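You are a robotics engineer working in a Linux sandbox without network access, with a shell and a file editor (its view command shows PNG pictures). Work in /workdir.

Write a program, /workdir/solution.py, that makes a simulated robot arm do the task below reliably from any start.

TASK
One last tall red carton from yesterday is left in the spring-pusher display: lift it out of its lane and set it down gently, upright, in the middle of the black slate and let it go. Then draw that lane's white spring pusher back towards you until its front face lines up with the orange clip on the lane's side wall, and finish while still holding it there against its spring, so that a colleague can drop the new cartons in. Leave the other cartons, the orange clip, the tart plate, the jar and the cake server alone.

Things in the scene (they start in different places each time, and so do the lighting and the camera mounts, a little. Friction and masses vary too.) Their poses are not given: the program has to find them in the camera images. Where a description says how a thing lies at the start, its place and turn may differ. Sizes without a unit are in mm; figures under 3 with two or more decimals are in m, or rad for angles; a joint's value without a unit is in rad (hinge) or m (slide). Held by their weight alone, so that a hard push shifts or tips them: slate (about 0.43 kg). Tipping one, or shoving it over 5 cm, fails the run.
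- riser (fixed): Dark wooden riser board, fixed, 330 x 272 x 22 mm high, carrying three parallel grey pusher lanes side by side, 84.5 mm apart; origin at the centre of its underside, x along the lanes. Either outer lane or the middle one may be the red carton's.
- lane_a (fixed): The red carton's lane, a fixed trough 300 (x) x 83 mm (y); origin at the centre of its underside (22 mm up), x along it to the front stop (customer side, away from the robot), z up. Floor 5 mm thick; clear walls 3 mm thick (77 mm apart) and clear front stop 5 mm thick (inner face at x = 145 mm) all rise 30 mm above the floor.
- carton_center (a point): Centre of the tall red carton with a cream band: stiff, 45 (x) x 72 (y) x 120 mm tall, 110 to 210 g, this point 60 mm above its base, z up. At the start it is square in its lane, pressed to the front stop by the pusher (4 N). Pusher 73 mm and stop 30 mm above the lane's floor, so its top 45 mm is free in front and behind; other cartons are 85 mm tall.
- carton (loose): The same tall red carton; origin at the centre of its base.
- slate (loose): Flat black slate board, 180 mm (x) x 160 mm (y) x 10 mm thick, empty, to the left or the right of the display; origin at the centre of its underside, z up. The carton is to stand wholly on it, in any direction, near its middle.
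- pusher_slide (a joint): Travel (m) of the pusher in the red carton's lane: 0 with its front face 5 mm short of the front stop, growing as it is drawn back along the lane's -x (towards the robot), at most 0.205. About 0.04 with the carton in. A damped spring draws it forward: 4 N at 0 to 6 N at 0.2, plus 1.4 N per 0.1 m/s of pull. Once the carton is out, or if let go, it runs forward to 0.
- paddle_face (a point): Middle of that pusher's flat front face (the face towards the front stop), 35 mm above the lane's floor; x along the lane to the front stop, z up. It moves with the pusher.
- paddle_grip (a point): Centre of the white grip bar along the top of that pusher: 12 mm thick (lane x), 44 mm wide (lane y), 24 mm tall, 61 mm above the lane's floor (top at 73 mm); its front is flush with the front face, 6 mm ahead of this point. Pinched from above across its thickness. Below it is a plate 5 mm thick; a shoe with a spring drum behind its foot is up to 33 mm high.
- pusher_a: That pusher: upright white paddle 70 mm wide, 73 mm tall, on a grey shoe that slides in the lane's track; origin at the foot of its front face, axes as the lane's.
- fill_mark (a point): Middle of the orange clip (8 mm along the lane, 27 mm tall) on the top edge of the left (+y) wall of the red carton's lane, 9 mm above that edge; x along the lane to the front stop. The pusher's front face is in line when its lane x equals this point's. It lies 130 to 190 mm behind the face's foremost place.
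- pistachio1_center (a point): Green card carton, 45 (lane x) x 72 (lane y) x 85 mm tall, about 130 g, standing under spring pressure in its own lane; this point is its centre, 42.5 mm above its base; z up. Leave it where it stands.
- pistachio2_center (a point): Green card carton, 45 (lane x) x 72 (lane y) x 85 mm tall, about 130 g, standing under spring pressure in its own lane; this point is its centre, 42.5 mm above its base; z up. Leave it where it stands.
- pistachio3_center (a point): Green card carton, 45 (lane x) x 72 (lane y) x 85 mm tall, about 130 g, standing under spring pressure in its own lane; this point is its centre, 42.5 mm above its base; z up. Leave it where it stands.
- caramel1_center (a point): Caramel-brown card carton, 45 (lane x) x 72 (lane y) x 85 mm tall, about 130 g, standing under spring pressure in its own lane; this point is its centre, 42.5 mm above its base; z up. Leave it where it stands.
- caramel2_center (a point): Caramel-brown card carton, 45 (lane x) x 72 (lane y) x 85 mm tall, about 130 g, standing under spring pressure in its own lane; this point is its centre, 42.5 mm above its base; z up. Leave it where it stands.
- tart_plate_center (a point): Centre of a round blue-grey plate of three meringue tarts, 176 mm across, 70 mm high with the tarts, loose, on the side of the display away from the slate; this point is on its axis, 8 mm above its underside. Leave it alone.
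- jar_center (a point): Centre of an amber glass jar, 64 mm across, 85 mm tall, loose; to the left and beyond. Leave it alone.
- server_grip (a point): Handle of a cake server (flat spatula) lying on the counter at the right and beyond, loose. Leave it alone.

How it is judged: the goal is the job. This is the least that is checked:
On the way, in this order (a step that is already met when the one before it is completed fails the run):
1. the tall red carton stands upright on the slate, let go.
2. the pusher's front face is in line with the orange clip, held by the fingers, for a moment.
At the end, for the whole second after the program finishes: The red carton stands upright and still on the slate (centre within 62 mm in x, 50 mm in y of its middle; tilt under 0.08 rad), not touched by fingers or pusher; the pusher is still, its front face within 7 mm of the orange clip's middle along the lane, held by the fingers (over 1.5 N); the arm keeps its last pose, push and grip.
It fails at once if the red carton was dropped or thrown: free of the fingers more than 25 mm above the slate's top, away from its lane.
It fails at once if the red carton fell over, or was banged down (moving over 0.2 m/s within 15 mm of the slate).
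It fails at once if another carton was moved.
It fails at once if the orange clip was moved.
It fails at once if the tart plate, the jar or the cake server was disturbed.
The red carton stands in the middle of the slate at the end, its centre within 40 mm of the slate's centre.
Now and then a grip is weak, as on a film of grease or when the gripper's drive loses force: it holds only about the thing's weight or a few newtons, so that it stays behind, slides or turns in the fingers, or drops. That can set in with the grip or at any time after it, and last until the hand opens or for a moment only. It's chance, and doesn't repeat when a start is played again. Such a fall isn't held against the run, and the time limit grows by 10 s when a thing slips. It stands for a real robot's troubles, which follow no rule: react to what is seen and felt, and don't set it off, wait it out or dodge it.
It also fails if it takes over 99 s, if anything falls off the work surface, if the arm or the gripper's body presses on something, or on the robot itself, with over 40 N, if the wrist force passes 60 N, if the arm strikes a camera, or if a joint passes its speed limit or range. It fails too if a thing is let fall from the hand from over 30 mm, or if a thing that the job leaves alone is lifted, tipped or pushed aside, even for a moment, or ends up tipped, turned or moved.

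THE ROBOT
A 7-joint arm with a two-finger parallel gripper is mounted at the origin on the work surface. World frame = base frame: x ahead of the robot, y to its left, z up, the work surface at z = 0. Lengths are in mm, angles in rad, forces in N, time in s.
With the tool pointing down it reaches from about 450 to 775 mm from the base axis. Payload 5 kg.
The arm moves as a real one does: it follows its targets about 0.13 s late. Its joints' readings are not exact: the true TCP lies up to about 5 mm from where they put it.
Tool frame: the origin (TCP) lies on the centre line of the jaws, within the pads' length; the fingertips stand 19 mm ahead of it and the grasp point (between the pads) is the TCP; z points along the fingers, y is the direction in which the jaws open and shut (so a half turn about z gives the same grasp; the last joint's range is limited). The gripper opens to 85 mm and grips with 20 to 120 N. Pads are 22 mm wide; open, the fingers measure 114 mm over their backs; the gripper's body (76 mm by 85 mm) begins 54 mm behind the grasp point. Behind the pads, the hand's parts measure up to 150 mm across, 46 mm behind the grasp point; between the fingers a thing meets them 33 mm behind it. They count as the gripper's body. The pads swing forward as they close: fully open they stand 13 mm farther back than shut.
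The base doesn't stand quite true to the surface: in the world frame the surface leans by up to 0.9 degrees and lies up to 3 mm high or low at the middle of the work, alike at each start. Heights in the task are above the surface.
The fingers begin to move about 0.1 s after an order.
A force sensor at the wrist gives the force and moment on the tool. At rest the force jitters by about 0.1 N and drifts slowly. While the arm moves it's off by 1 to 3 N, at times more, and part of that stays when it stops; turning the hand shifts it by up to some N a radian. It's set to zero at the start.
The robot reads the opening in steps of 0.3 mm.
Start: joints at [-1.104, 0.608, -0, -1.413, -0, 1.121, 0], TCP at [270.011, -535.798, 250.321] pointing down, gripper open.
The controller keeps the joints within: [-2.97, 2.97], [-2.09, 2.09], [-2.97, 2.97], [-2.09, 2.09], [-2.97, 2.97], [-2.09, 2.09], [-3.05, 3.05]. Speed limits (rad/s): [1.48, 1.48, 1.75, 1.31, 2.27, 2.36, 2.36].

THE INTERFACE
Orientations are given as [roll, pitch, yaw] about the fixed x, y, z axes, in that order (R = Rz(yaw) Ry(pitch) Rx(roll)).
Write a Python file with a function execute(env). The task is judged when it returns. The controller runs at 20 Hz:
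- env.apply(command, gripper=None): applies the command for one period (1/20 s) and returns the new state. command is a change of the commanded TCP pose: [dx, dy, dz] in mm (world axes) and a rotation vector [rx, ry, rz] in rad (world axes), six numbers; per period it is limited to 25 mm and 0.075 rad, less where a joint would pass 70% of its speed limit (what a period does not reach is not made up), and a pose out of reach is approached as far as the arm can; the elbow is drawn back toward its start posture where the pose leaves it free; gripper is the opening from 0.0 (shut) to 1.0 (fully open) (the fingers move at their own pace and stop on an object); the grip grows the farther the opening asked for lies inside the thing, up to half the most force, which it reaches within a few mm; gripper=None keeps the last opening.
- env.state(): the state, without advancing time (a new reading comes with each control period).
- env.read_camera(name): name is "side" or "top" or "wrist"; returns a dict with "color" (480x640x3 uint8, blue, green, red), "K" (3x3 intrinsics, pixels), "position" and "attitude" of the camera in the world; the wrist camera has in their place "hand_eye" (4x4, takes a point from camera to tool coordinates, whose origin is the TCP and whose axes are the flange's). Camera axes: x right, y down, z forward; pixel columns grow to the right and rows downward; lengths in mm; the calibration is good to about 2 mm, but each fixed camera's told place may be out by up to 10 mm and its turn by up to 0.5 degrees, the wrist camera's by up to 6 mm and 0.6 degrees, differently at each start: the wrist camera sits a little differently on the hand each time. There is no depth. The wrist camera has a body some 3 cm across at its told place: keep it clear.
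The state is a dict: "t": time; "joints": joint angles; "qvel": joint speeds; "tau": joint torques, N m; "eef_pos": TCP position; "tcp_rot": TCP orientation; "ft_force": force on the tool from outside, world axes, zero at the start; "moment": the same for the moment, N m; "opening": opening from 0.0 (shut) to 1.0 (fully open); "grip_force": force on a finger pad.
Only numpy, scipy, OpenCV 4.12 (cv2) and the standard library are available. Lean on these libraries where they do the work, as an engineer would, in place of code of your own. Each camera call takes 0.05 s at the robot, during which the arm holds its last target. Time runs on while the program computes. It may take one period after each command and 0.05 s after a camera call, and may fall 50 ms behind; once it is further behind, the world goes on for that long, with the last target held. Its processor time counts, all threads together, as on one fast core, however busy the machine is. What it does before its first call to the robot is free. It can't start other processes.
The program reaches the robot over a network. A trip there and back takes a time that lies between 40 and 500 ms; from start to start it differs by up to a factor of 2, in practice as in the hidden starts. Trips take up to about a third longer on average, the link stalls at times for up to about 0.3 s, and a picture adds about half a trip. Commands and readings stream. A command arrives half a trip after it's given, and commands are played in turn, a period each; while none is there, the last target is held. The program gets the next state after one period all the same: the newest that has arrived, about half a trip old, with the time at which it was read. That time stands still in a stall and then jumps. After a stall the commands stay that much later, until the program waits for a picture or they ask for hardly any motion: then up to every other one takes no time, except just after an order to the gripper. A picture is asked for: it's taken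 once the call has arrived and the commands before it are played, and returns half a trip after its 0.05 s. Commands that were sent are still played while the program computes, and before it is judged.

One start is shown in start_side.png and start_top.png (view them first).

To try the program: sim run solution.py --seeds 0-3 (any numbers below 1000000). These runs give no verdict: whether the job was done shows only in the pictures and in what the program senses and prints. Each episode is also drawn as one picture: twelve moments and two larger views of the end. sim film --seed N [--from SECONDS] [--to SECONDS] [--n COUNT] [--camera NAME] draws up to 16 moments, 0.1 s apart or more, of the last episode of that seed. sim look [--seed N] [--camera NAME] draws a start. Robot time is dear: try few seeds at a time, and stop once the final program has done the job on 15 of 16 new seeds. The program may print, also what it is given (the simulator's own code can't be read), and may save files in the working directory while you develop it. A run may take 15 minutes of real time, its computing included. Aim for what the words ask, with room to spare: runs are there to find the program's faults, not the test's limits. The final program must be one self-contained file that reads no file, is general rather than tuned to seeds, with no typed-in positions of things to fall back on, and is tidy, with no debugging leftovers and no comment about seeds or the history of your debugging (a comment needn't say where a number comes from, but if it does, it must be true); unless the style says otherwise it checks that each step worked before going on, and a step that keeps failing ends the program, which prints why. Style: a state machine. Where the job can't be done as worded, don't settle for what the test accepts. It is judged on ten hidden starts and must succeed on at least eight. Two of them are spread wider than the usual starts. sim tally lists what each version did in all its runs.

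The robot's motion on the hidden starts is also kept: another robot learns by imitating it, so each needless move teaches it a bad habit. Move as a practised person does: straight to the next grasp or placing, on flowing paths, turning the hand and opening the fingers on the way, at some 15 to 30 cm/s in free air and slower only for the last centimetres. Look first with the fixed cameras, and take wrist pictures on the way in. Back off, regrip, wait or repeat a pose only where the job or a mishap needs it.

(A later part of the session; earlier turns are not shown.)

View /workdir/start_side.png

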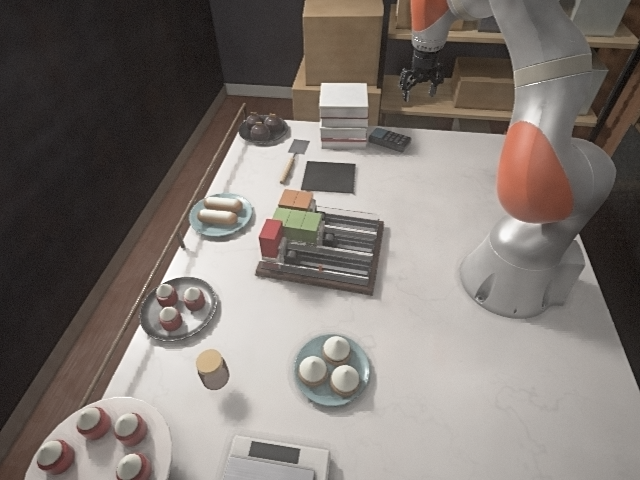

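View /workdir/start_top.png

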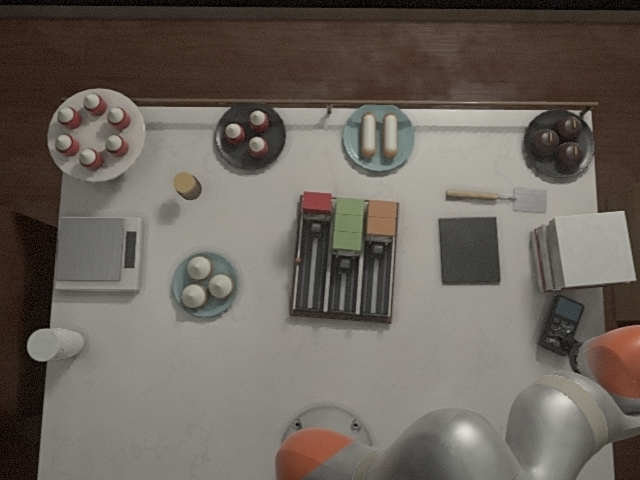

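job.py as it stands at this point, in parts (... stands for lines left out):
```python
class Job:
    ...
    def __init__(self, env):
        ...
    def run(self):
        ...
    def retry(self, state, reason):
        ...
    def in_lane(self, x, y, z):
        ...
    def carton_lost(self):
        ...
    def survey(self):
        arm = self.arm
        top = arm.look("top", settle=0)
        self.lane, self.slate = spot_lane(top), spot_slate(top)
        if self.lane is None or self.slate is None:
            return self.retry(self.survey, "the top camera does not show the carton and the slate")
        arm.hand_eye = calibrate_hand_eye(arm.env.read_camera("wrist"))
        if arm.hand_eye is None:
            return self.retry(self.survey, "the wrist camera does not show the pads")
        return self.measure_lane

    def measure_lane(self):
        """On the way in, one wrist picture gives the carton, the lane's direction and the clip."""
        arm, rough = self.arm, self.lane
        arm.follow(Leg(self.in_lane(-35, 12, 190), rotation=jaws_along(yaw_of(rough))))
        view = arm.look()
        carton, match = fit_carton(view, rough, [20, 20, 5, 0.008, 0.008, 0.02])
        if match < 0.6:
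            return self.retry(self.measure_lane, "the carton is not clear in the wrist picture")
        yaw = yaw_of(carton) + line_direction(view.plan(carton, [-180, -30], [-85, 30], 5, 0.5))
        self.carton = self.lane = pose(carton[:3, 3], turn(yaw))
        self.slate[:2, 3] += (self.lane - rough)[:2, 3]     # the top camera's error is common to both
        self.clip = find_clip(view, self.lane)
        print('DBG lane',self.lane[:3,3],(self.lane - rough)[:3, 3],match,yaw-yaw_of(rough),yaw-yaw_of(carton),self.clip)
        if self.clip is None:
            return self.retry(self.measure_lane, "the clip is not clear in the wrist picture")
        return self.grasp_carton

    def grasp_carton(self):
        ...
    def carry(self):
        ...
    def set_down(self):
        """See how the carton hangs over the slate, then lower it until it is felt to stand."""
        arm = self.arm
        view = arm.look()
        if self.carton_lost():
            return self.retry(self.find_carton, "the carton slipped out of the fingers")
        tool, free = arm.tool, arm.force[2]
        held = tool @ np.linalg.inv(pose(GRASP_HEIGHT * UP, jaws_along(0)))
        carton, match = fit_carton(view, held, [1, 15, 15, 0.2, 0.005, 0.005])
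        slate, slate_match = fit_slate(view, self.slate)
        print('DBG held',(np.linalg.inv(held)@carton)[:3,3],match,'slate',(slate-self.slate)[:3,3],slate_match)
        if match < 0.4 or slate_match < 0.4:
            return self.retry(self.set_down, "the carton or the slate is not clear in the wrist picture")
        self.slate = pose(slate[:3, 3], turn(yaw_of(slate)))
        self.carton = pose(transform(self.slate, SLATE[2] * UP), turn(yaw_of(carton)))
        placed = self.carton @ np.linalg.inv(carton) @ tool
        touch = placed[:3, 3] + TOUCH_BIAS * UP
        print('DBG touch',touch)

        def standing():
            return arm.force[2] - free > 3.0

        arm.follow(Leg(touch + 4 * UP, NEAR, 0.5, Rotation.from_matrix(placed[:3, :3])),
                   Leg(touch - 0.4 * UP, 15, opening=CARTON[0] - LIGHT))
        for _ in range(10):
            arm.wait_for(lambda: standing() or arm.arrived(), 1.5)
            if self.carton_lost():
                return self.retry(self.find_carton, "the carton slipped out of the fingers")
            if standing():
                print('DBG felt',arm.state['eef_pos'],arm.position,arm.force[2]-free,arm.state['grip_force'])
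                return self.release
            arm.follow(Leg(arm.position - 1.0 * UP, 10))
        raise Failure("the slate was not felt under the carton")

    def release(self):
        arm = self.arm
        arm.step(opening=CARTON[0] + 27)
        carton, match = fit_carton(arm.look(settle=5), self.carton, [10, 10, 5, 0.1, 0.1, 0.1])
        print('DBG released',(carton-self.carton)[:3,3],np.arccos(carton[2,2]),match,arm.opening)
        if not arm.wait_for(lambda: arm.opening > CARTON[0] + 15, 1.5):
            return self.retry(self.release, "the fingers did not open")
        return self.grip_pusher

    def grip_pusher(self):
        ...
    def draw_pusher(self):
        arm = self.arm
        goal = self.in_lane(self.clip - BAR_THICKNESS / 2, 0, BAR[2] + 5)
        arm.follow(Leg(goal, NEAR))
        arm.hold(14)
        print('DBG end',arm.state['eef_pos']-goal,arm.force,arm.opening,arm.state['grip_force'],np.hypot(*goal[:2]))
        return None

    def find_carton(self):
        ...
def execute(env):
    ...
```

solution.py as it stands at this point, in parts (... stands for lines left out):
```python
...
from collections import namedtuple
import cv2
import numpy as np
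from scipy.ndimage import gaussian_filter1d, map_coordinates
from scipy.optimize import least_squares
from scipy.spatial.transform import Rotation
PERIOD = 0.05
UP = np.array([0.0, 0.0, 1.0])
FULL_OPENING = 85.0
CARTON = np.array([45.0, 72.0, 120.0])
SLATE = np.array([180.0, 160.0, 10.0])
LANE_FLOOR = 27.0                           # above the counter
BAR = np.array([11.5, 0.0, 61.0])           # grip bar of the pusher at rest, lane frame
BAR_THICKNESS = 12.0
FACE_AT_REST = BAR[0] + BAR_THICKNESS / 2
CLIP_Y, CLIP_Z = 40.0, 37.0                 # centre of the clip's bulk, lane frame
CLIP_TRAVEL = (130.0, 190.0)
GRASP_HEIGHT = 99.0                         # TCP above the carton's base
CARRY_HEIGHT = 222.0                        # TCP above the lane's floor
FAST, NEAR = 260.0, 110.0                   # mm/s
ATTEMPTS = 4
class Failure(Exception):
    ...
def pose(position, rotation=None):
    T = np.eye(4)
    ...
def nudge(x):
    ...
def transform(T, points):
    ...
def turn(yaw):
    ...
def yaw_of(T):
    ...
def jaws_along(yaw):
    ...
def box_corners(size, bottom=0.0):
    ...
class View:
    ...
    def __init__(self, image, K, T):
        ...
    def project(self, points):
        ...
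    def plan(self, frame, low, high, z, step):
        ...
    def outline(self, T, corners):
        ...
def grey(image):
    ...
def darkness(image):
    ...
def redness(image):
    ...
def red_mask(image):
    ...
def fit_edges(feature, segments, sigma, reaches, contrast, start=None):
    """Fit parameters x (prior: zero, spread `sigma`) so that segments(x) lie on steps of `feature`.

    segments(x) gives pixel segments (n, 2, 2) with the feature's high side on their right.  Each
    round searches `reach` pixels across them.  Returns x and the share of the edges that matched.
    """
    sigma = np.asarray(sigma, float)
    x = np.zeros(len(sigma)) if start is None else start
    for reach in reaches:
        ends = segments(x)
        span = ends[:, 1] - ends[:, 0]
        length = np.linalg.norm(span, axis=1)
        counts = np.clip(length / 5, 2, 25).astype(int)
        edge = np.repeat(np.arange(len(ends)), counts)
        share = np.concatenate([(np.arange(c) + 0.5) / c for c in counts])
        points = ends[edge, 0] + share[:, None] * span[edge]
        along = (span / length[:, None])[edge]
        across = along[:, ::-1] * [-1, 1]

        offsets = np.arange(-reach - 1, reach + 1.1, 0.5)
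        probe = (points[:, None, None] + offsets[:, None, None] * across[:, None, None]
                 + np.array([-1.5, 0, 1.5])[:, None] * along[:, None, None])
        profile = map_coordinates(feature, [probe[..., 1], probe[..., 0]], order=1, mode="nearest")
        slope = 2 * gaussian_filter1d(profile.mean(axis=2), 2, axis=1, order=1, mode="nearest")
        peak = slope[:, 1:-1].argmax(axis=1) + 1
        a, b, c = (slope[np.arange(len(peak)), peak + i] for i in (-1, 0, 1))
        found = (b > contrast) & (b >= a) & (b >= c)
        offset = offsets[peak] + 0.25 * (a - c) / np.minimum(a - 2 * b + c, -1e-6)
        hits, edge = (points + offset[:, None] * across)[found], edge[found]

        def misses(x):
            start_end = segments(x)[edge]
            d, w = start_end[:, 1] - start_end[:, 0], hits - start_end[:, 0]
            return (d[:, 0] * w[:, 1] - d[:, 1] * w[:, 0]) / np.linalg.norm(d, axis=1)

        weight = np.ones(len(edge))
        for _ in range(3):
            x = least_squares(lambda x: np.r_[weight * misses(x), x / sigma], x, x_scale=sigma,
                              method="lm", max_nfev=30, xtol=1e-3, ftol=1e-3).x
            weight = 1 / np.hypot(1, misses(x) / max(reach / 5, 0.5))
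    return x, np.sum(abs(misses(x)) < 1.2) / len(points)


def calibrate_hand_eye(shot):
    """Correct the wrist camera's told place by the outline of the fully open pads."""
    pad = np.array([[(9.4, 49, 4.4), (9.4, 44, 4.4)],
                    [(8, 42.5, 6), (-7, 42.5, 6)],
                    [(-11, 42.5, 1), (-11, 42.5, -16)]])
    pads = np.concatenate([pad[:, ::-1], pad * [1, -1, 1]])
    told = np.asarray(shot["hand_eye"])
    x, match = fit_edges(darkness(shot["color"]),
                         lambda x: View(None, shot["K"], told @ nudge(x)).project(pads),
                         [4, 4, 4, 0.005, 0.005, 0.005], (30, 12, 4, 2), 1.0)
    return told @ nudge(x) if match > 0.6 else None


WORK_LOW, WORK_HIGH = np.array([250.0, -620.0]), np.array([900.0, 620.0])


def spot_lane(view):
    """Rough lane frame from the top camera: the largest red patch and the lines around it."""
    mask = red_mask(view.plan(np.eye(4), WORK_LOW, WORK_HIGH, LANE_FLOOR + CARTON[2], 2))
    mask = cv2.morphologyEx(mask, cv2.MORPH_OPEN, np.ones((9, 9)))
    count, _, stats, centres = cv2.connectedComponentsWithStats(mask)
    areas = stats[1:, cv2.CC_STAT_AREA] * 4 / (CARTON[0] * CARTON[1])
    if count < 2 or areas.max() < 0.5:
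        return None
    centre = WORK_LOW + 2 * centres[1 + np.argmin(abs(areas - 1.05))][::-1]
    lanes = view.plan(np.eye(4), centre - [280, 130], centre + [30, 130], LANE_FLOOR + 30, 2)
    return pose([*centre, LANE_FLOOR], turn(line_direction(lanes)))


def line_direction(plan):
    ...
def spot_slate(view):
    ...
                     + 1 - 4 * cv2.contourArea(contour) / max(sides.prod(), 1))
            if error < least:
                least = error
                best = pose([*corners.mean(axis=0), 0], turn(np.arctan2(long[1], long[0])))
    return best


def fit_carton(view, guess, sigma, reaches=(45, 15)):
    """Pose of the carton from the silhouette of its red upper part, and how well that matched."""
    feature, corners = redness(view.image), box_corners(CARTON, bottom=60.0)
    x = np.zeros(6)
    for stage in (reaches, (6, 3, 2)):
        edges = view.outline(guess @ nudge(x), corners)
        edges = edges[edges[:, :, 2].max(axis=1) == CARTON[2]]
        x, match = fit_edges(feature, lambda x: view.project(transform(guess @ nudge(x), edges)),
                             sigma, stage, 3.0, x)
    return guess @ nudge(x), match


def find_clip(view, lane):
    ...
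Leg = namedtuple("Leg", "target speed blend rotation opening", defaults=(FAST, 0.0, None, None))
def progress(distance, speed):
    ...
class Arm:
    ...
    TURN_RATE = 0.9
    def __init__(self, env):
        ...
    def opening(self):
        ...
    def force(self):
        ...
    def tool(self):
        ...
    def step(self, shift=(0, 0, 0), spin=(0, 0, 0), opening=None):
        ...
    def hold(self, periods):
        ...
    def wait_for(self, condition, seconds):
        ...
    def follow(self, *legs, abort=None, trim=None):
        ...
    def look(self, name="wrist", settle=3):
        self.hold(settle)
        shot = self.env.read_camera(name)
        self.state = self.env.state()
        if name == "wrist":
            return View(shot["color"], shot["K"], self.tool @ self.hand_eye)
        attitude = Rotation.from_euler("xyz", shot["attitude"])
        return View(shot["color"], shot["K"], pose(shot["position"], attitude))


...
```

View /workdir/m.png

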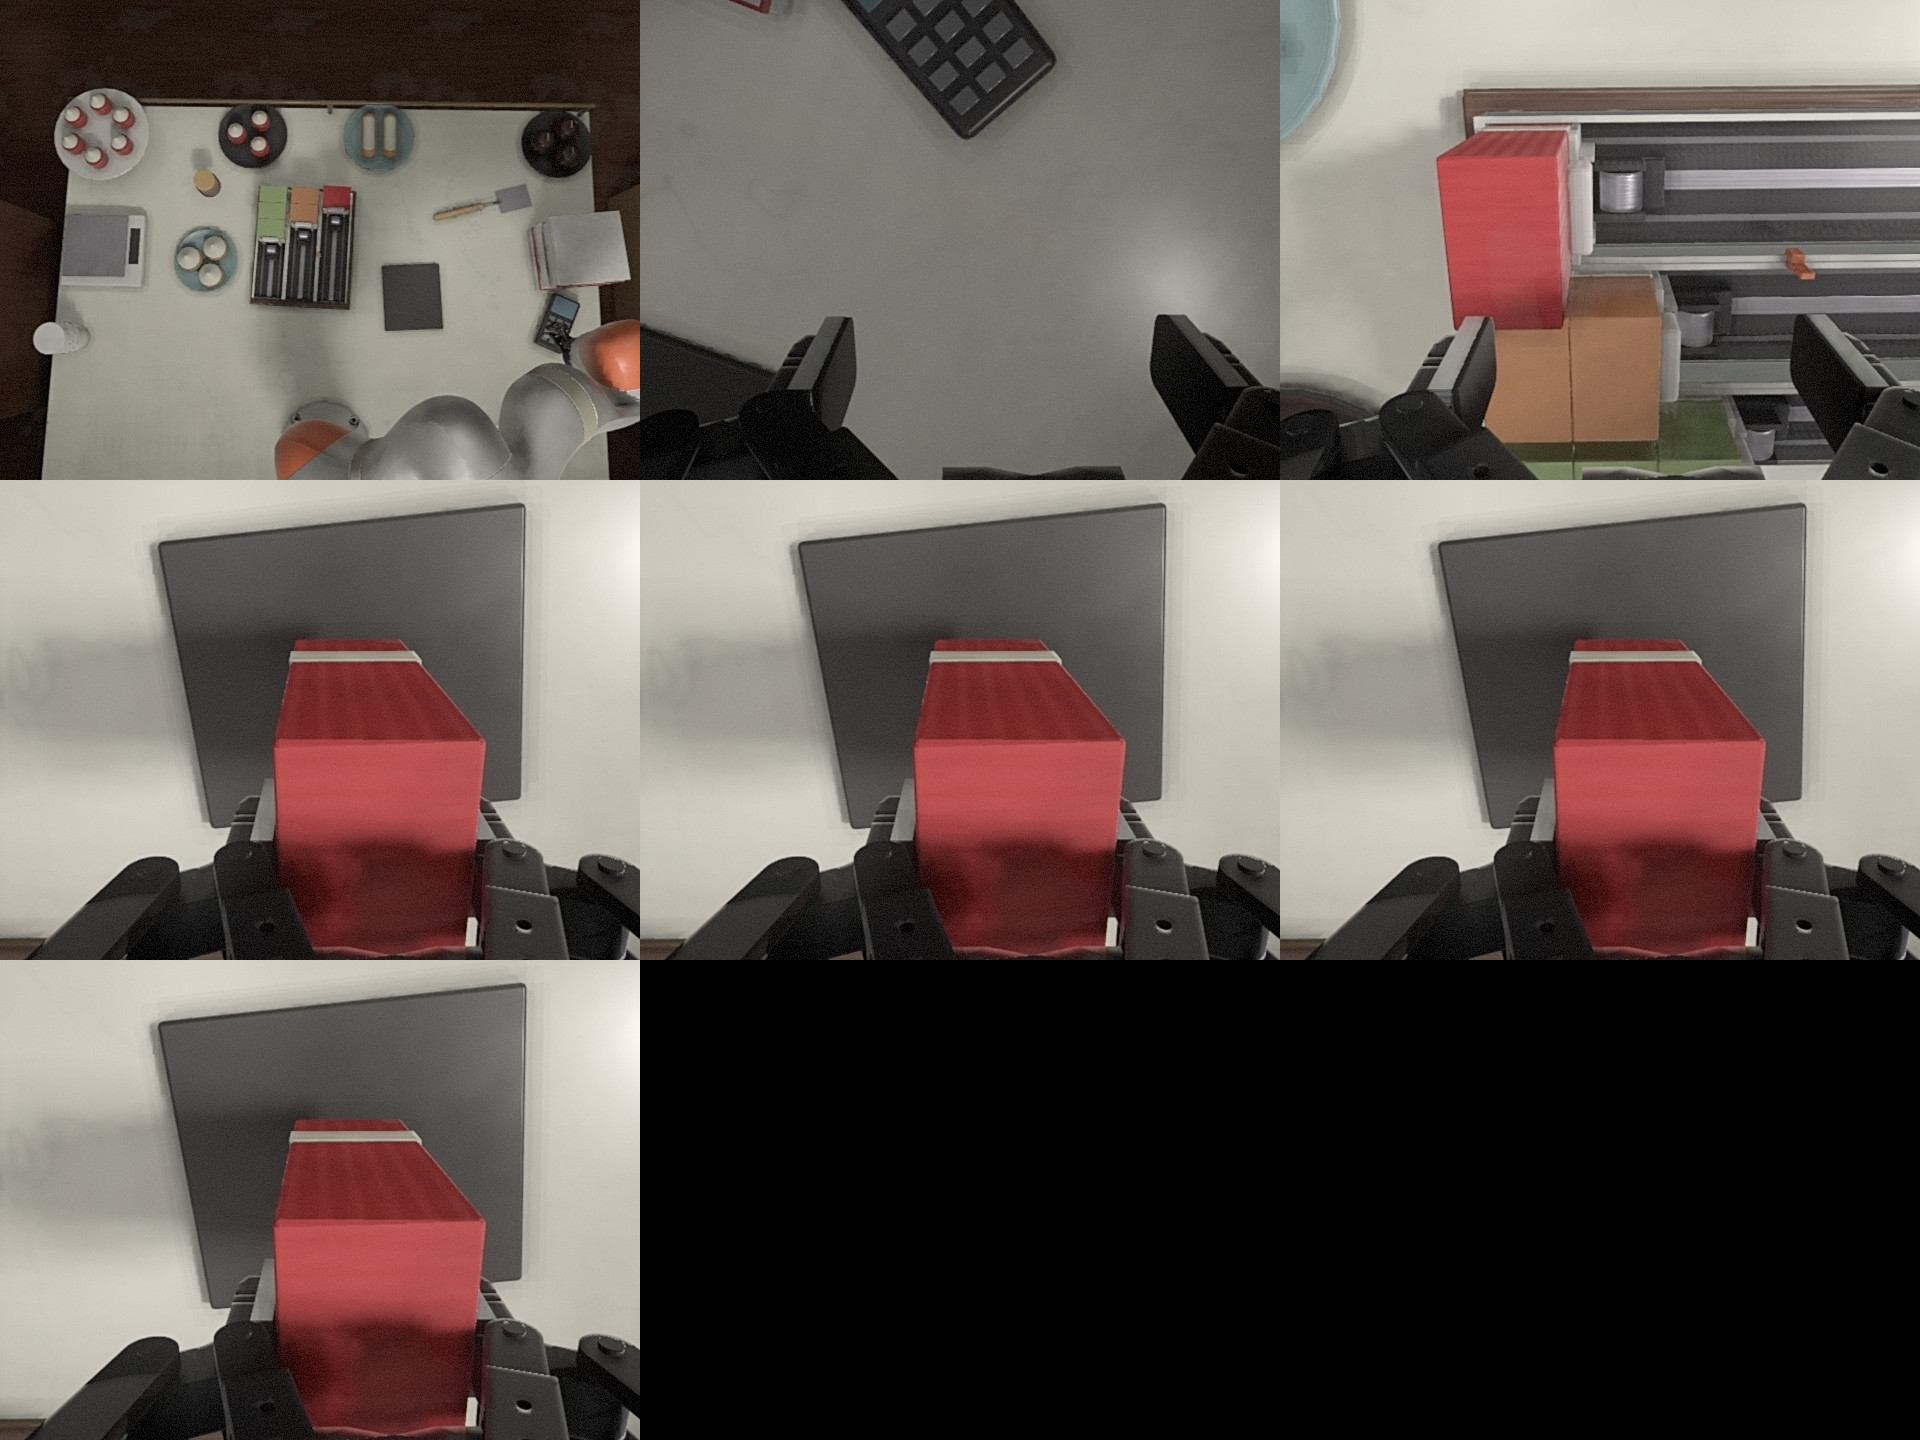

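```bash
cd /workdir; python3 - <<'E'
s=open('lib.py').read()
s=s.replace('''def fit_slate''','''def fit_carton_in_hand(view, guess, sigma):
    """Pose of the carton between the fingers, from the edges that the hand does not hide."""
    x, y, z = CARTON[0] / 2, -CARTON[1] / 2, CARTON[2]
    edges = np.array([[(x, y, 0), (-x, y, 0)],
                      [(-x, y, ABOVE_BAND), (-x, y, z)], [(-x, y, z), (-x, 0, z)],
                      [(x, 0, z), (x, y, z)], [(x, y, z), (x, y, ABOVE_BAND)]])
    feature, fits = redness(view.image), []
    for start in ((0, 0, 0), (0, -20, 0), (25, -5, 0.25), (-25, -5, -0.25), (50, 0, 0.5), (-50, 0, -0.5)):
        fits.append(fit_edges(feature, lambda x: view.project(transform(guess @ nudge(x), edges)),
                              sigma, (24, 10, 4, 2), 3.0, np.array([0, *start, 0, 0.0])))
        if fits[-1][1] > 0.85:
            break
    x, match = max(fits, key=lambda fit: fit[1])
    return guess @ nudge(x), match


def fit_slate''')
a=s.index('def calibrate_hand_eye'); b=s.index('WORK_LOW, WORK_HIGH =')
s=s[:a]+'''def calibrate_hand_eye(images, K, told):
    """Correct the wrist camera's told place by the outline of the fully open pads.

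    Where a dark thing lies behind a pad in the first picture, the brightest of all is used.
    """
    pad = np.array([[(9.4, 49, 4.4), (9.4, 44, 4.4)],
                    [(8, 42.5, 6), (-7, 42.5, 6)],
                    [(-11, 42.5, 1), (-11, 42.5, -16)]])
    pads = np.concatenate([pad[:, ::-1], pad * [1, -1, 1]])
    for image, needed in ((images[0], 0.9), (np.max(images, axis=0), 0.7)):
        x, match = fit_edges(darkness(image), lambda x: View(None, K, told @ nudge(x)).project(pads),
                             [4, 4, 4, 0.005, 0.005, 0.005], (30, 12, 4, 2), 1.0)
        print('DBG cal',x[:3],np.degrees(x[3:]),match)
        if match > needed:
            return told @ nudge(x)
    return None


'''+s[b:]
s=s.replace("LANE_FLOOR + CARTON[2], 2))","LANE_FLOOR + 0.8 * CARTON[2], 2))")
s=s.replace('''            return View(shot["color"], shot["K"], self.tool @ self.hand_eye)''','''            if self.hand_eye is None:
                self.hand_eye = np.asarray(shot["hand_eye"])
            return View(shot["color"], shot["K"], self.tool @ self.hand_eye)''')
open('lib.py','w').write(s)
E
cat > t3.py <<'E'
from lib import *
import pickle,glob,time
np.set_printoptions(precision=2,suppress=True)
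for f in sorted(glob.glob('data/run*')):
    log,pics=pickle.load(open(f,'rb'));print(f)
    w=pics[1][1];a,b=w['color'],pics[2][1]['color']
    H=calibrate_hand_eye([a,b],w['K'],w['hand_eye'])
    calibrate_hand_eye([a*0,a,b],w['K'],w['hand_eye']);calibrate_hand_eye([b],w['K'],w['hand_eye'])
    for k in (3,4):
        _,w,s,_=pics[k];tool=pose(s['eef_pos'],Rotation.from_euler('xyz',s['tcp_rot']));v=View(w['color'],w['K'],tool@H)
        G=tool@np.linalg.inv(pose([0,0,99],jaws_along(0)))
        for d in ([0]*6,[0,0,25,0,0,0],[0,35,0,.35,0,0]):
            t=time.process_time()
            T,q=fit_carton_in_hand(v,G@nudge(np.array(d,float)),[1,30,15,.3,.005,.005]);D=np.linalg.inv(G)@T
            print(k,D[:3,3],np.degrees(Rotation.from_matrix(D[:3,:3]).as_rotvec()),round(q,2),round(time.process_time()-t,2))
E
python3 t3.py
```

```text
data/run_305_7_1582.pk
DBG cal [ 4.35 -2.12  0.82] [0.02 0.11 0.12] 1.0
DBG cal [0. 0. 0.] [0. 0. 0.] 0.0
DBG cal [ 4.6  -1.97  0.87] [0.04 0.03 0.1 ] 1.0
DBG cal [ 4.51 -2.    0.87] [0.06 0.05 0.04] 0.9523809523809523
3 [ 0.02 -0.06  1.51] [-0.08 -0.12  0.23] 0.81 0.12
3 [ 0.02 -0.06  1.51] [-0.08 -0.12  0.23] 0.81 0.12
3 [-0.07  5.29  2.61] [ 2.95 -0.05  0.05] 0.87 0.14
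4 [ 0.21 -0.58  1.21] [-0.34 -0.21  0.15] 1.0 0.02
4 [ 0.21 -0.58  1.21] [-0.35 -0.2   0.14] 1.0 0.02
4 [ 0.21 -0.58  1.21] [-0.34 -0.2   0.15] 1.0 0.09
data/run_307_-7_1584.pk
DBG cal [ 0.5   2.45 -3.82] [-0.06  0.06  0.21] 1.0
DBG cal [0. 0. 0.] [0. 0. 0.] 0.0
DBG cal [ 0.52  2.43 -3.85] [-0.06  0.06  0.22] 0.9024390243902439
DBG cal [ 0.55  2.46 -3.91] [-0.05  0.07  0.27] 0.8292682926829268
DBG cal [ 0.55  2.46 -3.91] [-0.05  0.07  0.27] 0.8292682926829268
3 [ 0.09 -0.27  1.37] [-0.15 -0.21  0.01] 0.96 0.04
3 [ 0.12 -0.38  1.96] [-0.23 -0.26  0.06] 0.96 0.06
3 [ 0.12 -0.38  1.95] [-0.23 -0.26  0.06] 0.96 0.15
4 [ 0.09 -0.25  1.3 ] [-0.14 -0.22  0.04] 0.96 0.05
4 [ 0.15 -0.37  1.92] [-0.23 -0.27  0.06] 0.95 0.06
4 [ 0.14 -0.37  1.92] [-0.23 -0.27  0.06] 0.95 0.14
data/run_317_17_1573.pk
DBG cal [-0.73  4.81 -0.95] [-0.08 -0.05 -0.21] 1.0
DBG cal [0. 0. 0.] [0. 0. 0.] 0.0
DBG cal [-0.75  4.72 -1.06] [-0.08 -0.09 -0.28] 1.0
DBG cal [-0.7  4.7 -1. ] [-0.09 -0.12 -0.31] 1.0
3 [-0.16 -0.53  1.22] [-0.31 -0.1   0.06] 0.99 0.04
3 [-0.17 -0.56  1.45] [-0.35 -0.12  0.12] 0.97 0.07
3 [-0.17 -0.56  1.45] [-0.35 -0.12  0.12] 0.97 0.15
4 [-0.16 -0.55  1.23] [-0.33 -0.11  0.09] 0.99 0.06
4 [-0.16 -0.58  1.45] [-0.37 -0.14  0.14] 0.96 0.06
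4 [-0.16 -0.58  1.44] [-0.36 -0.14  0.14] 0.96 0.13
data/run_320_22_1592.pk
DBG cal [-0.19 -3.68 -1.27] [ 0.01 -0.1  -0.32] 1.0
DBG cal [0. 0. 0.] [0. 0. 0.] 0.0
DBG cal [-0.01 -3.56 -1.29] [ 0.02 -0.11 -0.28] 1.0
DBG cal [ 0.04 -3.35 -1.26] [ 0.03 -0.09 -0.1 ] 0.8837209302325582
DBG cal [ 0.04 -3.35 -1.26] [ 0.03 -0.09 -0.1 ] 0.8837209302325582
3 [-0.2  -0.97  0.19] [-0.63 -0.01 -0.09] 1.0 0.04
3 [-0.18 -1.02  0.46] [-0.66 -0.03 -0.07] 1.0 0.07
3 [-0.18 -1.02  0.45] [-0.66 -0.03 -0.07] 1.0 0.15
4 [ 0.21 -0.81  0.61] [-0.36 -0.12 -0.06] 1.0 0.04
4 [ 0.23 -0.84  0.71] [-0.37 -0.13 -0.07] 1.0 0.06
4 [ 0.23 -0.83  0.71] [-0.37 -0.13 -0.07] 1.0 0.14
data/run_332_5_1592.pk
DBG cal [ 0.31 -0.1   2.83] [-0.01  0.09  0.11] 1.0
DBG cal [0. 0. 0.] [0. 0. 0.] 0.0
DBG cal [0.32 0.06 2.84] [0.02 0.11 0.17] 1.0
DBG cal [0.38 0.15 2.76] [0.03 0.12 0.25] 0.8837209302325582
DBG cal [0.38 0.15 2.76] [0.03 0.12 0.25] 0.8837209302325582
3 [ 0.01 -0.8   0.9 ] [-0.27 -0.13 -0.06] 1.0 0.04
3 [ 0.02 -0.89  1.33] [-0.35 -0.18  0.03] 1.0 0.06
3 [ 0.02 -0.88  1.32] [-0.35 -0.18  0.03] 1.0 0.13
4 [-0.09 -0.35  1.16] [ 0.16 -0.21 -0.12] 0.96 0.04
4 [ 0.   -0.52  2.06] [ 0.03 -0.3  -0.13] 1.0 0.06
4 [-0.   -0.52  2.06] [ 0.03 -0.3  -0.13] 1.0 0.13
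```

```bash
cd /workdir; cat > t4.py <<'E'
import re
src=open('lib.py').read().replace("    return x, np.sum(abs(misses","    global D; D=(hits,edge,misses(x))\n    return x, np.sum(abs(misses")
exec(src)
import pickle
np.set_printoptions(precision=2,suppress=True,linewidth=200)
for f in ('data/run_332_5_1592.pk','data/run_307_-7_1584.pk'):
    log,pics=pickle.load(open(f,'rb'))
    w=pics[1][1];H=calibrate_hand_eye([w['color']],w['K'],w['hand_eye'])
    _,w,s,_=pics[3];tool=pose(s['eef_pos'],Rotation.from_euler('xyz',s['tcp_rot']));v=View(w['color'],w['K'],tool@H)
    G=tool@np.linalg.inv(pose([0,0,99],jaws_along(0)))
    T,q=fit_carton_in_hand(v,G,[1,30,15,.3,.005,.005]);print((np.linalg.inv(G)@T)[:3,3])
    for e in range(5): print(e,D[2][D[1]==e])
E
python3 t4.py
```

```text
DBG cal [ 0.31 -0.1   2.83] [-0.01  0.09  0.11] 1.0
[ 0.01 -0.8   0.9 ]
0 [ 0.48  0.49  0.37  0.35  0.19  0.07  0.09  0.1   0.12 -0.11 -0.2  -0.25 -0.33 -0.53 -0.52 -0.47 -0.59 -0.6  -0.36 -0.53  0.09]
1 [ 0.53  0.52  0.47  0.28  0.31  0.21  0.02  0.17  0.11  0.23  0.04  0.08 -0.   -0.01 -0.15 -0.21 -0.28 -0.32 -0.42 -0.42 -0.46]
2 [ 0.56  0.13  0.04 -0.02  0.05  0.02  0.02 -0.08  0.13 -0.01 -0.13 -0.21  0.1   0.1  -0.   -0.06  0.02 -0.03 -0.    0.15 -0.   -0.05 -0.09 -0.09  0.01]
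3 [ 0.58 -0.02 -0.27 -0.12 -0.69 -0.57 -0.06 -0.34 -0.66 -0.97 -0.67 -0.43 -0.04 -0.07 -0.38 -0.29 -0.14  0.11  0.09 -0.    0.13  0.2   0.08 -0.11  0.97]
4 [ 0.53  0.3   0.37  0.4   0.3   0.35  0.25  0.28  0.2   0.03  0.12  0.22 -0.05 -0.06 -0.13  0.07  0.24]
DBG cal [ 0.5   2.45 -3.82] [-0.06  0.06  0.21] 1.0
[ 0.09 -0.27  1.37]
0 [ 0.03 -0.24 -0.19  0.   -0.1  -0.08 -0.09 -0.03 -0.15  0.04 -0.16 -0.25 -0.13 -0.06  0.01 -0.05  0.1   0.22  0.08  0.43]
1 [ 0.77  0.67  0.56  0.57  0.31  0.36  0.24  0.06  0.15  0.02 -0.13 -0.03 -0.06 -0.2  -0.02 -0.23 -0.22 -0.28 -0.15]
2 [ 0.3  -0.04  0.   -0.03 -0.02 -0.05 -0.04 -0.04 -0.07 -0.03 -0.02 -0.08  0.04  0.05  0.02  0.03  0.04 -0.06 -0.01 -0.08  0.09]
3 [-0.2   0.1   0.35  0.75  0.63  0.66  0.25 -0.19 -0.7  -0.43 -0.21 -0.13  0.01  0.09  0.08  0.09  0.11  0.03 -0.05 -0.36 -0.31 -0.35 -0.34 -0.39  0.41]
4 [ 0.4  -0.01 -0.04 -0.02  0.01  0.2   0.09  0.12 -0.1   0.08  0.26  0.21 -0.21 -0.13  0.05]
```

```bash
cd /workdir; cp lib.py lib0.py; sed -i 's/method="lm", max_nfev=30, xtol=1e-3, ftol=1e-3/method="lm", ftol=1e-5/' lib.py; python3 t3.py | grep -v DBG
```

```text
data/run_305_7_1582.pk
3 [ 0.02 -0.06  1.51] [-0.08 -0.12  0.23] 0.81 0.15
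3 [ 0.02 -0.06  1.51] [-0.08 -0.12  0.23] 0.81 0.14
3 [-0.07  5.29  2.61] [ 2.95 -0.05  0.05] 0.87 0.15
4 [ 0.21 -0.58  1.21] [-0.34 -0.21  0.15] 1.0 0.02
4 [ 0.21 -0.58  1.21] [-0.35 -0.2   0.14] 1.0 0.02
4 [ 0.21 -0.58  1.21] [-0.34 -0.2   0.15] 1.0 0.09
data/run_307_-7_1584.pk
3 [ 0.09 -0.27  1.37] [-0.15 -0.21  0.01] 0.96 0.05
3 [ 0.12 -0.38  1.96] [-0.23 -0.26  0.06] 0.96 0.07
3 [ 0.12 -0.38  1.95] [-0.23 -0.26  0.06] 0.96 0.15
4 [ 0.09 -0.25  1.3 ] [-0.14 -0.22  0.04] 0.96 0.05
4 [ 0.15 -0.37  1.92] [-0.23 -0.27  0.06] 0.95 0.07
4 [ 0.14 -0.37  1.92] [-0.23 -0.27  0.06] 0.95 0.15
data/run_317_17_1573.pk
3 [-0.16 -0.53  1.22] [-0.31 -0.1   0.06] 0.99 0.05
3 [-0.17 -0.56  1.45] [-0.35 -0.12  0.12] 0.97 0.07
3 [-0.17 -0.56  1.45] [-0.35 -0.12  0.12] 0.97 0.14
4 [-0.16 -0.55  1.23] [-0.33 -0.11  0.09] 0.99 0.05
4 [-0.16 -0.58  1.45] [-0.37 -0.14  0.14] 0.96 0.07
4 [-0.16 -0.58  1.44] [-0.36 -0.14  0.14] 0.96 0.14
data/run_320_22_1592.pk
3 [-0.2  -0.97  0.19] [-0.63 -0.01 -0.09] 1.0 0.05
3 [-0.18 -1.02  0.46] [-0.66 -0.03 -0.07] 1.0 0.07
3 [-0.18 -1.02  0.45] [-0.66 -0.03 -0.07] 1.0 0.14
4 [ 0.21 -0.81  0.61] [-0.36 -0.12 -0.06] 1.0 0.05
4 [ 0.23 -0.84  0.71] [-0.37 -0.13 -0.07] 1.0 0.07
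4 [ 0.23 -0.83  0.71] [-0.37 -0.13 -0.07] 1.0 0.14
data/run_332_5_1592.pk
3 [ 0.01 -0.8   0.9 ] [-0.27 -0.13 -0.06] 1.0 0.05
3 [ 0.02 -0.89  1.33] [-0.35 -0.18  0.03] 1.0 0.08
3 [ 0.02 -0.88  1.32] [-0.35 -0.18  0.03] 1.0 0.15
4 [-0.09 -0.35  1.16] [ 0.16 -0.21 -0.12] 0.96 0.05
4 [ 0.   -0.52  2.06] [ 0.03 -0.3  -0.13] 1.0 0.07
4 [-0.   -0.52  2.06] [ 0.03 -0.3  -0.13] 1.0 0.15
```

```bash
cd /workdir; cp lib0.py lib.py; cat > t4.py <<'E'
src=open('lib.py').read().replace("    return x, np.sum(abs(misses","    r=least_squares(misses,x);print(x,r.x,np.sqrt(np.diag(np.linalg.inv(r.jac.T@r.jac+np.diag(1/sigma**2)))),np.sum(misses(x)**2),2*r.cost,len(hits))\n    return x, np.sum(abs(misses")
exec(src)
import pickle
np.set_printoptions(precision=3,suppress=True,linewidth=200)
for f in ('data/run_332_5_1592.pk',):
    log,pics=pickle.load(open(f,'rb'))
    w=pics[1][1];H=calibrate_hand_eye([w['color']],w['K'],w['hand_eye'])
    _,w,s,_=pics[4];tool=pose(s['eef_pos'],Rotation.from_euler('xyz',s['tcp_rot']));v=View(w['color'],w['K'],tool@H)
    G=tool@np.linalg.inv(pose([0,0,99],jaws_along(0)))
    for dz in (0,1,2,25): T,q=fit_carton_in_hand(v,G@pose([0,0,dz]),[1,30,15,.3,.005,.005]);print((np.linalg.inv(G)@T)[:3,3])
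E
python3 t4.py
```

```text
[ 0.306 -0.097  2.834 -0.     0.002  0.002] [-0.447 -1.088  3.286 -0.008  0.006  0.001] [0.682 0.64  0.288 0.005 0.004 0.002] 1.1016561352370313 0.6707664187555854 43
DBG cal [ 0.306 -0.097  2.834] [-0.01   0.089  0.111] 1.0
[-0.211  9.239  4.554  0.094 -0.004 -0.   ] [ 0.617  9.173  4.467  0.095 -0.01  -0.005] [0.265 0.096 0.13  0.001 0.002 0.002] 98.06908139080683 86.63831521053858 95
[-0.093 -0.348  1.163  0.003 -0.004 -0.002] [ 0.07  -0.351  1.125  0.003 -0.005 -0.003] [0.207 0.095 0.13  0.001 0.002 0.002] 13.239398654123221 12.202270995507718 105
[-0.093 -0.348  1.163]
[-0.211  9.24   3.554  0.094 -0.004 -0.   ] [ 0.617  9.173  3.467  0.095 -0.01  -0.005] [0.265 0.096 0.13  0.001 0.002 0.002] 98.05262939921145 86.63907616124267 95
[-0.076 -0.39   0.391  0.002 -0.004 -0.002] [ 0.091 -0.393  0.346  0.002 -0.005 -0.003] [0.206 0.095 0.125 0.001 0.002 0.002] 12.905208532270867 11.819801528134976 108
[-0.076 -0.39   1.391]
[-0.211  9.24   2.553  0.094 -0.004 -0.   ] [ 0.616  9.173  2.467  0.095 -0.01  -0.005] [0.265 0.096 0.13  0.001 0.002 0.002] 98.0257326909971 86.63789372737196 95
[-0.032 -0.458 -0.225  0.001 -0.005 -0.002] [ 0.152 -0.463 -0.265  0.001 -0.006 -0.003] [0.207 0.095 0.124 0.001 0.002 0.002] 12.81235914498028 11.742864491131046 108
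[-0.032 -0.458  1.775]
[ -0.4     8.625 -17.881   0.088  -0.005   0.004] [  0.127   8.03  -15.72    0.083  -0.014   0.012] [0.258 0.24  0.941 0.002 0.003 0.003] 68.68299830233352 53.087895177351925 74
[ -0.208   9.239 -20.442   0.094  -0.004  -0.   ] [  0.618   9.173 -20.532   0.095  -0.01   -0.005] [0.265 0.096 0.13  0.001 0.002 0.002] 97.91846576428028 86.54407521272505 95
[  0.001  -0.52  -22.938   0.001  -0.005  -0.002] [  0.21   -0.537 -22.967   0.     -0.007  -0.003] [0.204 0.095 0.123 0.001 0.002 0.002] 16.918037745236404 15.657151906620294 110
[ 0.001 -0.52   2.062]
```

```bash
cd /workdir; python3 - <<'E'
s=open('lib.py').read()
a=s.index('def fit_carton('); b=s.index('def fit_slate')
s=s[:a]+'''def fit_carton(view, guess, sigma, in_hand=False):
    """Pose of the carton from the silhouette of its red upper part, and how well that matched.

    The hand hides the half away from the camera, and the carton may have slid or turned in it.
    """
    feature, corners = redness(view.image), box_corners(CARTON, bottom=ABOVE_BAND)
    starts = [(0, 0, 0)]
    if in_hand:
        corners[:, 1] = np.minimum(corners[:, 1], 0)
        starts += [(0, -20, 0), (25, -5, 0.25), (-25, -5, -0.25), (50, 0, 0.5), (-50, 0, -0.5)]
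    fits = []
    for start in starts:
        x = np.array([0.0, *start, 0.0, 0.0])
        for reaches in ((45, 15), (6, 4, 3, 2)):
            edges = view.outline(guess @ nudge(x), corners)
            edges = edges[(edges[..., 2] == CARTON[2]).any(axis=1) & (edges[..., 1] != 0).any(axis=1)]
            x, match = fit_edges(feature, lambda x: view.project(transform(guess @ nudge(x), edges)),
                                 sigma, reaches, 3.0, x)
        fits.append((guess @ nudge(x), match))
        if match > 0.85:
            break
    return max(fits, key=lambda fit: fit[1])


'''+s[b:]
a=s.index('def calibrate_hand_eye'); b=s.index('WORK_LOW, WORK_HIGH =')
s=s[:a]+'''def calibrate_hand_eye(images, K, told):
    """Correct the wrist camera's told place by the outline of the fully open pads, or None.

    The pads stay dark in the brightest of several pictures, whatever lies behind them.
    """
    pad = np.array([[(9.4, 49, 4.4), (9.4, 44, 4.4)],
                    [(8, 42.5, 6), (-7, 42.5, 6)],
                    [(-11, 42.5, 1), (-11, 42.5, -16)]])
    pads = np.concatenate([pad[:, ::-1], pad * [1, -1, 1]])
    fits = []
    for image in (images[0], np.max(images, axis=0), images[-1]):
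        fits.append(fit_edges(darkness(image), lambda x: View(None, K, told @ nudge(x)).project(pads),
                              [4, 4, 4, 0.005, 0.005, 0.005], (30, 12, 4, 2), 1.0))
        if fits[-1][1] > 0.9:
            break
    x, match = max(fits, key=lambda fit: fit[1])
    print('DBG cal',x[:3],np.degrees(x[3:]),match,len(fits))
    return told @ nudge(x) if match > 0.6 else None


'''+s[b:]
open('lib.py','w').write(s)
s=open('job.py').read()
s=s.replace('''        arm.hand_eye = calibrate_hand_eye(arm.env.read_camera("wrist"))
        if arm.hand_eye is None:
            return self.retry(self.survey, "the wrist camera does not show the pads")
''','''        self.pad_images = [arm.look(settle=0).image]
''')
s=s.replace('''        view = arm.look()
        carton, match = fit_carton(view, rough''','''        view = arm.look()
        self.pad_images.append(view.image)
        hand_eye = calibrate_hand_eye(self.pad_images, view.K, arm.hand_eye)
        if hand_eye is None:
            return self.retry(self.measure_lane, "the pads are not clear in the wrist picture")
        arm.hand_eye = hand_eye
        view = View(view.image, view.K, arm.tool @ hand_eye)
        carton, match = fit_carton(view, rough''')
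s=s.replace("[1, 15, 15, 0.2, 0.005, 0.005])","[1, 30, 15, 0.3, 0.005, 0.005], in_hand=True)")
s=s.replace("[10, 10, 5, 0.1, 0.1, 0.1])","[10, 10, 5, 0.1, 0.1, 0.1], in_hand=True)")
s=s.replace('''        arm.follow(Leg(goal, NEAR))
''','''        free=arm.force*0
        def give():
            load = arm.force - free
            load -= self.lane[:3, 0] * (load @ self.lane[:3, 0])
            return 0.05 * PERIOD * load
        arm.follow(Leg(goal, NEAR), trim=give)
''')
open('job.py','w').write(s)
E
sed -i 's/fit_carton_in_hand(\(.*\)\]);D=/fit_carton(\1],True);D=/; s/^    calibrate_hand_eye.*//' t3.py; python3 t3.py
```

```text
data/run_305_7_1582.pk
DBG cal [ 4.35 -2.12  0.82] [0.02 0.11 0.12] 1.0 1
3 [ 0.02 -0.06  1.51] [-0.08 -0.12  0.23] 1.0 0.03
3 [ 0.02 -0.06  1.51] [-0.08 -0.12  0.23] 1.0 0.04
3 [-0.16 84.34 76.91] [89.12  0.02  0.1 ] 1.0 0.05
4 [ 0.18 -0.05  1.33] [-0.04 -0.19  0.16] 1.0 0.04
4 [ 0.18 -0.04  1.33] [-0.03 -0.19  0.16] 1.0 0.04
4 [-0.03 84.14 78.1 ] [89.58 -0.    0.09] 1.0 0.04
data/run_307_-7_1584.pk
DBG cal [ 0.5   2.45 -3.82] [-0.06  0.06  0.21] 1.0 1
3 [0.06 0.22 2.1 ] [ 0.1  -0.24  0.1 ] 0.95 0.04
3 [0.06 0.22 2.11] [ 0.11 -0.24  0.1 ] 0.95 0.04
3 [-0.19 84.18 79.46] [89.32 -0.03  0.03] 0.97 0.1
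4 [0.12 0.09 2.02] [ 0.03 -0.26  0.09] 0.94 0.04
4 [0.12 0.09 2.03] [ 0.03 -0.26  0.09] 0.94 0.04
4 [-0.18 84.16 79.71] [89.07 -0.03  0.02] 0.97 0.09
data/run_317_17_1573.pk
DBG cal [-0.73  4.81 -0.95] [-0.08 -0.05 -0.21] 1.0 1
3 [-0.29  0.41  1.69] [ 0.2  -0.08  0.22] 0.98 0.03
3 [-0.29  0.41  1.69] [ 0.2  -0.08  0.22] 0.98 0.04
3 [-0.32 84.14 76.62] [90.22  0.01  0.04] 1.0 0.12
4 [-0.28  0.43  1.7 ] [ 0.21 -0.09  0.24] 0.99 0.04
4 [-0.28  0.44  1.71] [ 0.22 -0.09  0.24] 0.99 0.04
4 [-0.27 84.15 76.61] [90.15  0.    0.03] 1.0 0.12
data/run_320_22_1592.pk
DBG cal [-0.19 -3.68 -1.27] [ 0.01 -0.1  -0.32] 1.0 1
3 [-0.23  0.03  0.67] [-0.05  0.   -0.1 ] 1.0 0.03
3 [-0.23  0.03  0.68] [-0.04  0.   -0.1 ] 1.0 0.03
3 [-0.19 84.27 76.34] [89.31 -0.04 -0.02] 1.0 0.04
4 [ 0.18 -0.23  0.84] [-0.02 -0.1  -0.1 ] 1.0 0.03
4 [ 0.18 -0.23  0.84] [-0.01 -0.1  -0.1 ] 1.0 0.03
4 [-0.11 83.96 76.96] [88.65  0.04  0.06] 0.98 0.04
data/run_332_5_1592.pk
DBG cal [ 0.31 -0.1   2.83] [-0.01  0.09  0.11] 1.0 1
3 [-0.03 -0.23  1.49] [ 0.05 -0.14 -0.02] 1.0 0.03
3 [-0.04 -0.3   1.5 ] [-0.01 -0.13 -0.02] 1.0 0.03
3 [-0.25 83.76 78.13] [89.9   0.01  0.05] 1.0 0.1
4 [-0.08 -0.08  2.17] [ 0.29 -0.26 -0.12] 0.99 0.04
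4 [-0.08 -0.07  2.18] [ 0.29 -0.26 -0.11] 0.99 0.04
4 [-0.44 83.49 79.47] [90.73  0.02  0.07] 1.0 0.08
```

```bash
cd /workdir; sed -i 's/        fits.append((guess @ nudge(x), match))/        if abs(x[3]) > np.pi \/ 4:       # side taken for top\n            match = 0.0\n&/' lib.py; cat lib.py job.py wrap.py > probe.py; sim run probe.py --seeds 4-11 | grep -v drawn
```

```text
seed 4: ran (19.73 s)
  peaks (forces smoothed over 0.04 s; joint_speed as a share of its limit): {'wrist_N': 25.0, 'joint_speed': 0.51}
  printed:
    DBG cal [ 0.5   2.45 -3.82] [-0.06  0.06  0.21] 1.0 1
    DBG lane [659.85 -16.8   27.86] [11.49  4.75  0.86] 0.8955223880597015 0.004487741154251899 0.002021198160946369 -152.15577889447235
    DBG held [0.01 0.06 1.88] 0.9523809523809523 slate [-0.2  -5.81  0.06] 0.79
    DBG touch [ 408.18 -231.19  109.68]
    DBG felt [ 408.14 -231.13  109.37] [ 408.18 -231.19  109.28] 6.845269896315004 16.376614272594452
    DBG released [ 0.49 -0.16  2.34] 0.005769886479688401 1.0 72.12857142857143
    DBG end [ 0.14  0.39 -1.  ] [  6.75   4.02 -20.42] 11.824355971896955 11.078838631510735 501.92221969174346
    /workdir/data/run_307_-7_1584.pk
seed 5: ran (19.4 s, 0.11 s of it while the program computed)
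  peaks (forces smoothed over 0.04 s; joint_speed as a share of its limit): {'wrist_N': 22.31, 'joint_speed': 0.38}
  printed:
    DBG cal [-0.73  4.81 -0.95] [-0.08 -0.05 -0.21] 1.0 1
    DBG lane [578.19 121.08  28.04] [1.04 6.36 1.04] 0.975609756097561 0.007922408594089131 0.0012563877971842885 -117.43553719008264
    DBG held [-0.08  0.74  0.67] 1.0 slate [-2.34  1.94 -2.11] 0.79
    DBG touch [481.06 353.16 108.72]
    DBG felt [481.   353.11 109.02] [481.06 353.16 108.32] 5.267705153644333 17.54124104976654
    DBG released [ 0.38 -0.03  2.64] 0.0033589058186264454 1.0 72.12857142857143
    DBG end [ 0.13 -0.12 -0.68] [  6.06  -0.83 -18.49] 11.824355971896955 10.800966024398804 472.03658776943934
    /workdir/data/run_317_17_1573.pk
seed 6: ran (19.79 s, 0.05 s of it while the program computed)
  peaks (forces smoothed over 0.04 s; joint_speed as a share of its limit): {'wrist_N': 23.6, 'joint_speed': 0.34}
  printed:
    DBG cal [-1.32 -0.96  4.65] [0.01 0.04 0.12] 1.0 1
    DBG lane [575.61 -13.03  28.62] [2.37 9.05 1.62] 0.9655172413793104 -0.0018028785743923748 -0.0005595454713329673 -140.4487951807229
    DBG held [0.38 0.34 0.59] 0.9775280898876404 slate [ 1.21 -1.39  0.97] 0.81
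    DBG touch [ 467.97 -298.11  111.88]
    DBG felt [ 467.94 -298.06  111.66] [ 467.97 -298.11  111.48] 7.587534239213115 16.702533066272736
    DBG released [ 0.81 -0.3   2.37] 0.008903382640913863 0.9777777777777777 72.12857142857143
    DBG end [ 0.43 -0.09 -0.71] [  5.82  -1.59 -18.26] 11.824355971896955 10.573203787207603 429.84021027053086
    /workdir/data/run_342_-8_1578.pk
seed 7: ran (21.55 s, 0.05 s of it while the program computed)
  peaks (forces smoothed over 0.04 s; joint_speed as a share of its limit): {'wrist_N': 21.07, 'joint_speed': 0.34}
  printed:
    DBG cal [ 2.22 -0.26  1.86] [-0.01  0.05  0.16] 1.0 1
    DBG lane [ 648.98 -150.87   28.03] [-0.11  7.13  1.03] 1.0 0.006518418452870406 0.0035559528041630983 -176.35396308360478
    DBG held [-0.31 -1.47  2.26] 1.0 slate [ 3.71  1.91 -0.8 ] 0.78
    DBG touch [625.68 353.01 108.45]
    DBG felt [625.61 352.95 108.08] [625.68 353.01 108.05] 3.146646703763566 15.581166744232178
    DBG released [ 0.04 -0.07  2.28] 0.0006599486588525613 1.0 72.12857142857143
    DBG end [ 0.26  0.16 -1.01] [  6.31   0.9  -16.17] 11.824355971896955 11.226556822657585 500.48370286714925
    /workdir/data/run_301_-5_1568.pk
seed 8: ran (21.08 s, 0.12 s of it while the program computed)
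  peaks (forces smoothed over 0.04 s; joint_speed as a share of its limit): {'wrist_N': 23.4, 'joint_speed': 0.32}
  printed:
    DBG cal [ 2.67 -1.46  1.58] [-0.01 -0.1  -0.36] 1.0 1
    DBG lane [624.91 -73.17  28.28] [ 0.11 11.3   1.28] 1.0 0.006259473204938172 -0.0027287208940833807 -154.27772073921972
    DBG held [-0.61 -0.06 -1.47] 1.0 slate [-1.44 -1.14 -1.97] 0.81
    DBG touch [506.55 236.52 111.  ]
    DBG felt [506.49 236.46 111.02] [506.55 236.52 110.6 ] 12.06764078863962 16.04140877723694
    DBG released [0.21 0.01 2.73] 0.002596038564595477 1.0 72.12857142857143
    DBG end [ 0.63 -0.12 -0.88] [  5.8   -1.67 -17.98] 11.824355971896955 10.928271934390068 469.59215864749336
    /workdir/data/run_339_12_1582.pk
seed 9: ran (21.37 s, 0.05 s of it while the program computed)
  peaks (forces smoothed over 0.04 s; joint_speed as a share of its limit): {'wrist_N': 21.5, 'joint_speed': 0.42}
  printed:
    DBG cal [-1.72 -0.1   1.99] [-0.01 -0.05 -0.08] 1.0 1
    DBG lane [649.72 167.27  28.38] [-10.81   1.86   1.38] 1.0 0.017175490444826635 -0.0027270992286503315 -159.30722891566265
    DBG held [-0.04  0.31  0.53] 0.9775280898876404 slate [ 5.03 -2.7   2.21] 0.74
    DBG touch [ 577.63 -359.74  113.17]
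    DBG felt [ 577.62 -359.68  112.99] [ 577.63 -359.74  112.77] 6.290958916092909 16.735495626926422
    DBG released [ 0.52 -0.49  2.18] 0.014340535639065437 1.0 72.12857142857143
    DBG end [ 0.18  0.07 -0.95] [  5.78   1.24 -17.2 ] 11.824355971896955 10.601800605654716 506.7050698989333
    /workdir/data/run_320_7_1589.pk
seed 10: ran (18.35 s, 0.07 s of it while the program computed)
  peaks (forces smoothed over 0.04 s; joint_speed as a share of its limit): {'wrist_N': 27.33, 'joint_speed': 0.34}
  printed:
    DBG cal [ 3.97 -2.21 -2.98] [-0.01  0.16  0.17] 1.0 1
    DBG lane [589.63 -42.1   27.56] [3.49 3.57 0.56] 1.0 -0.004796511382205132 -0.005816908087581396 -169.79475100942128
    DBG held [-0.06  0.08  1.44] 1.0 slate [ 2.19 -3.73  0.85] 0.8076923076923077
    DBG touch [ 537.36 -271.54  110.91]
    DBG felt [ 537.31 -271.5   110.7 ] [ 537.36 -271.54  110.51] 4.819415411624444 15.76233297586441
    DBG released [ 0.08 -0.38  2.08] 0.011009869637484019 1.0 72.12857142857143
    DBG end [ 0.17 -0.71 -1.14] [  4.69 -11.07 -17.95] 11.824355971896955 12.087689638137817 415.81568650390074
    /workdir/data/run_344_-7_1594.pk
seed 11: ran (19.49 s, 0.12 s of it while the program computed)
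  peaks (forces smoothed over 0.04 s; joint_speed as a share of its limit): {'wrist_N': 21.1, 'joint_speed': 0.31}
  printed:
    DBG cal [-0.82 -3.69 -2.65] [ 0.01 -0.16 -0.28] 1.0 1
    DBG lane [ 597.27 -121.91   28.02] [14.11  4.85  1.02] 1.0 0.004512199850636195 -0.0006257856148295105 -148.17176039119803
    DBG held [ 0.01 -0.27  1.59] 0.9444444444444444 slate [-1.44 -0.42  2.02] 0.77
    DBG touch [ 491.25 -430.29  111.93]
    DBG felt [ 491.23 -430.25  111.71] [ 491.25 -430.29  111.53] 5.473897400321674 16.450177431106567
    DBG released [ 0.18 -0.23  2.14] 0.009289534284106234 0.9555555555555556 72.12857142857143
    DBG end [ 1.15  0.35 -0.75] [  5.92   1.64 -17.62] 11.824355971896955 10.991762951016426 468.5926754917865
    /workdir/data/run_312_-3_1595.pk
8 run
```

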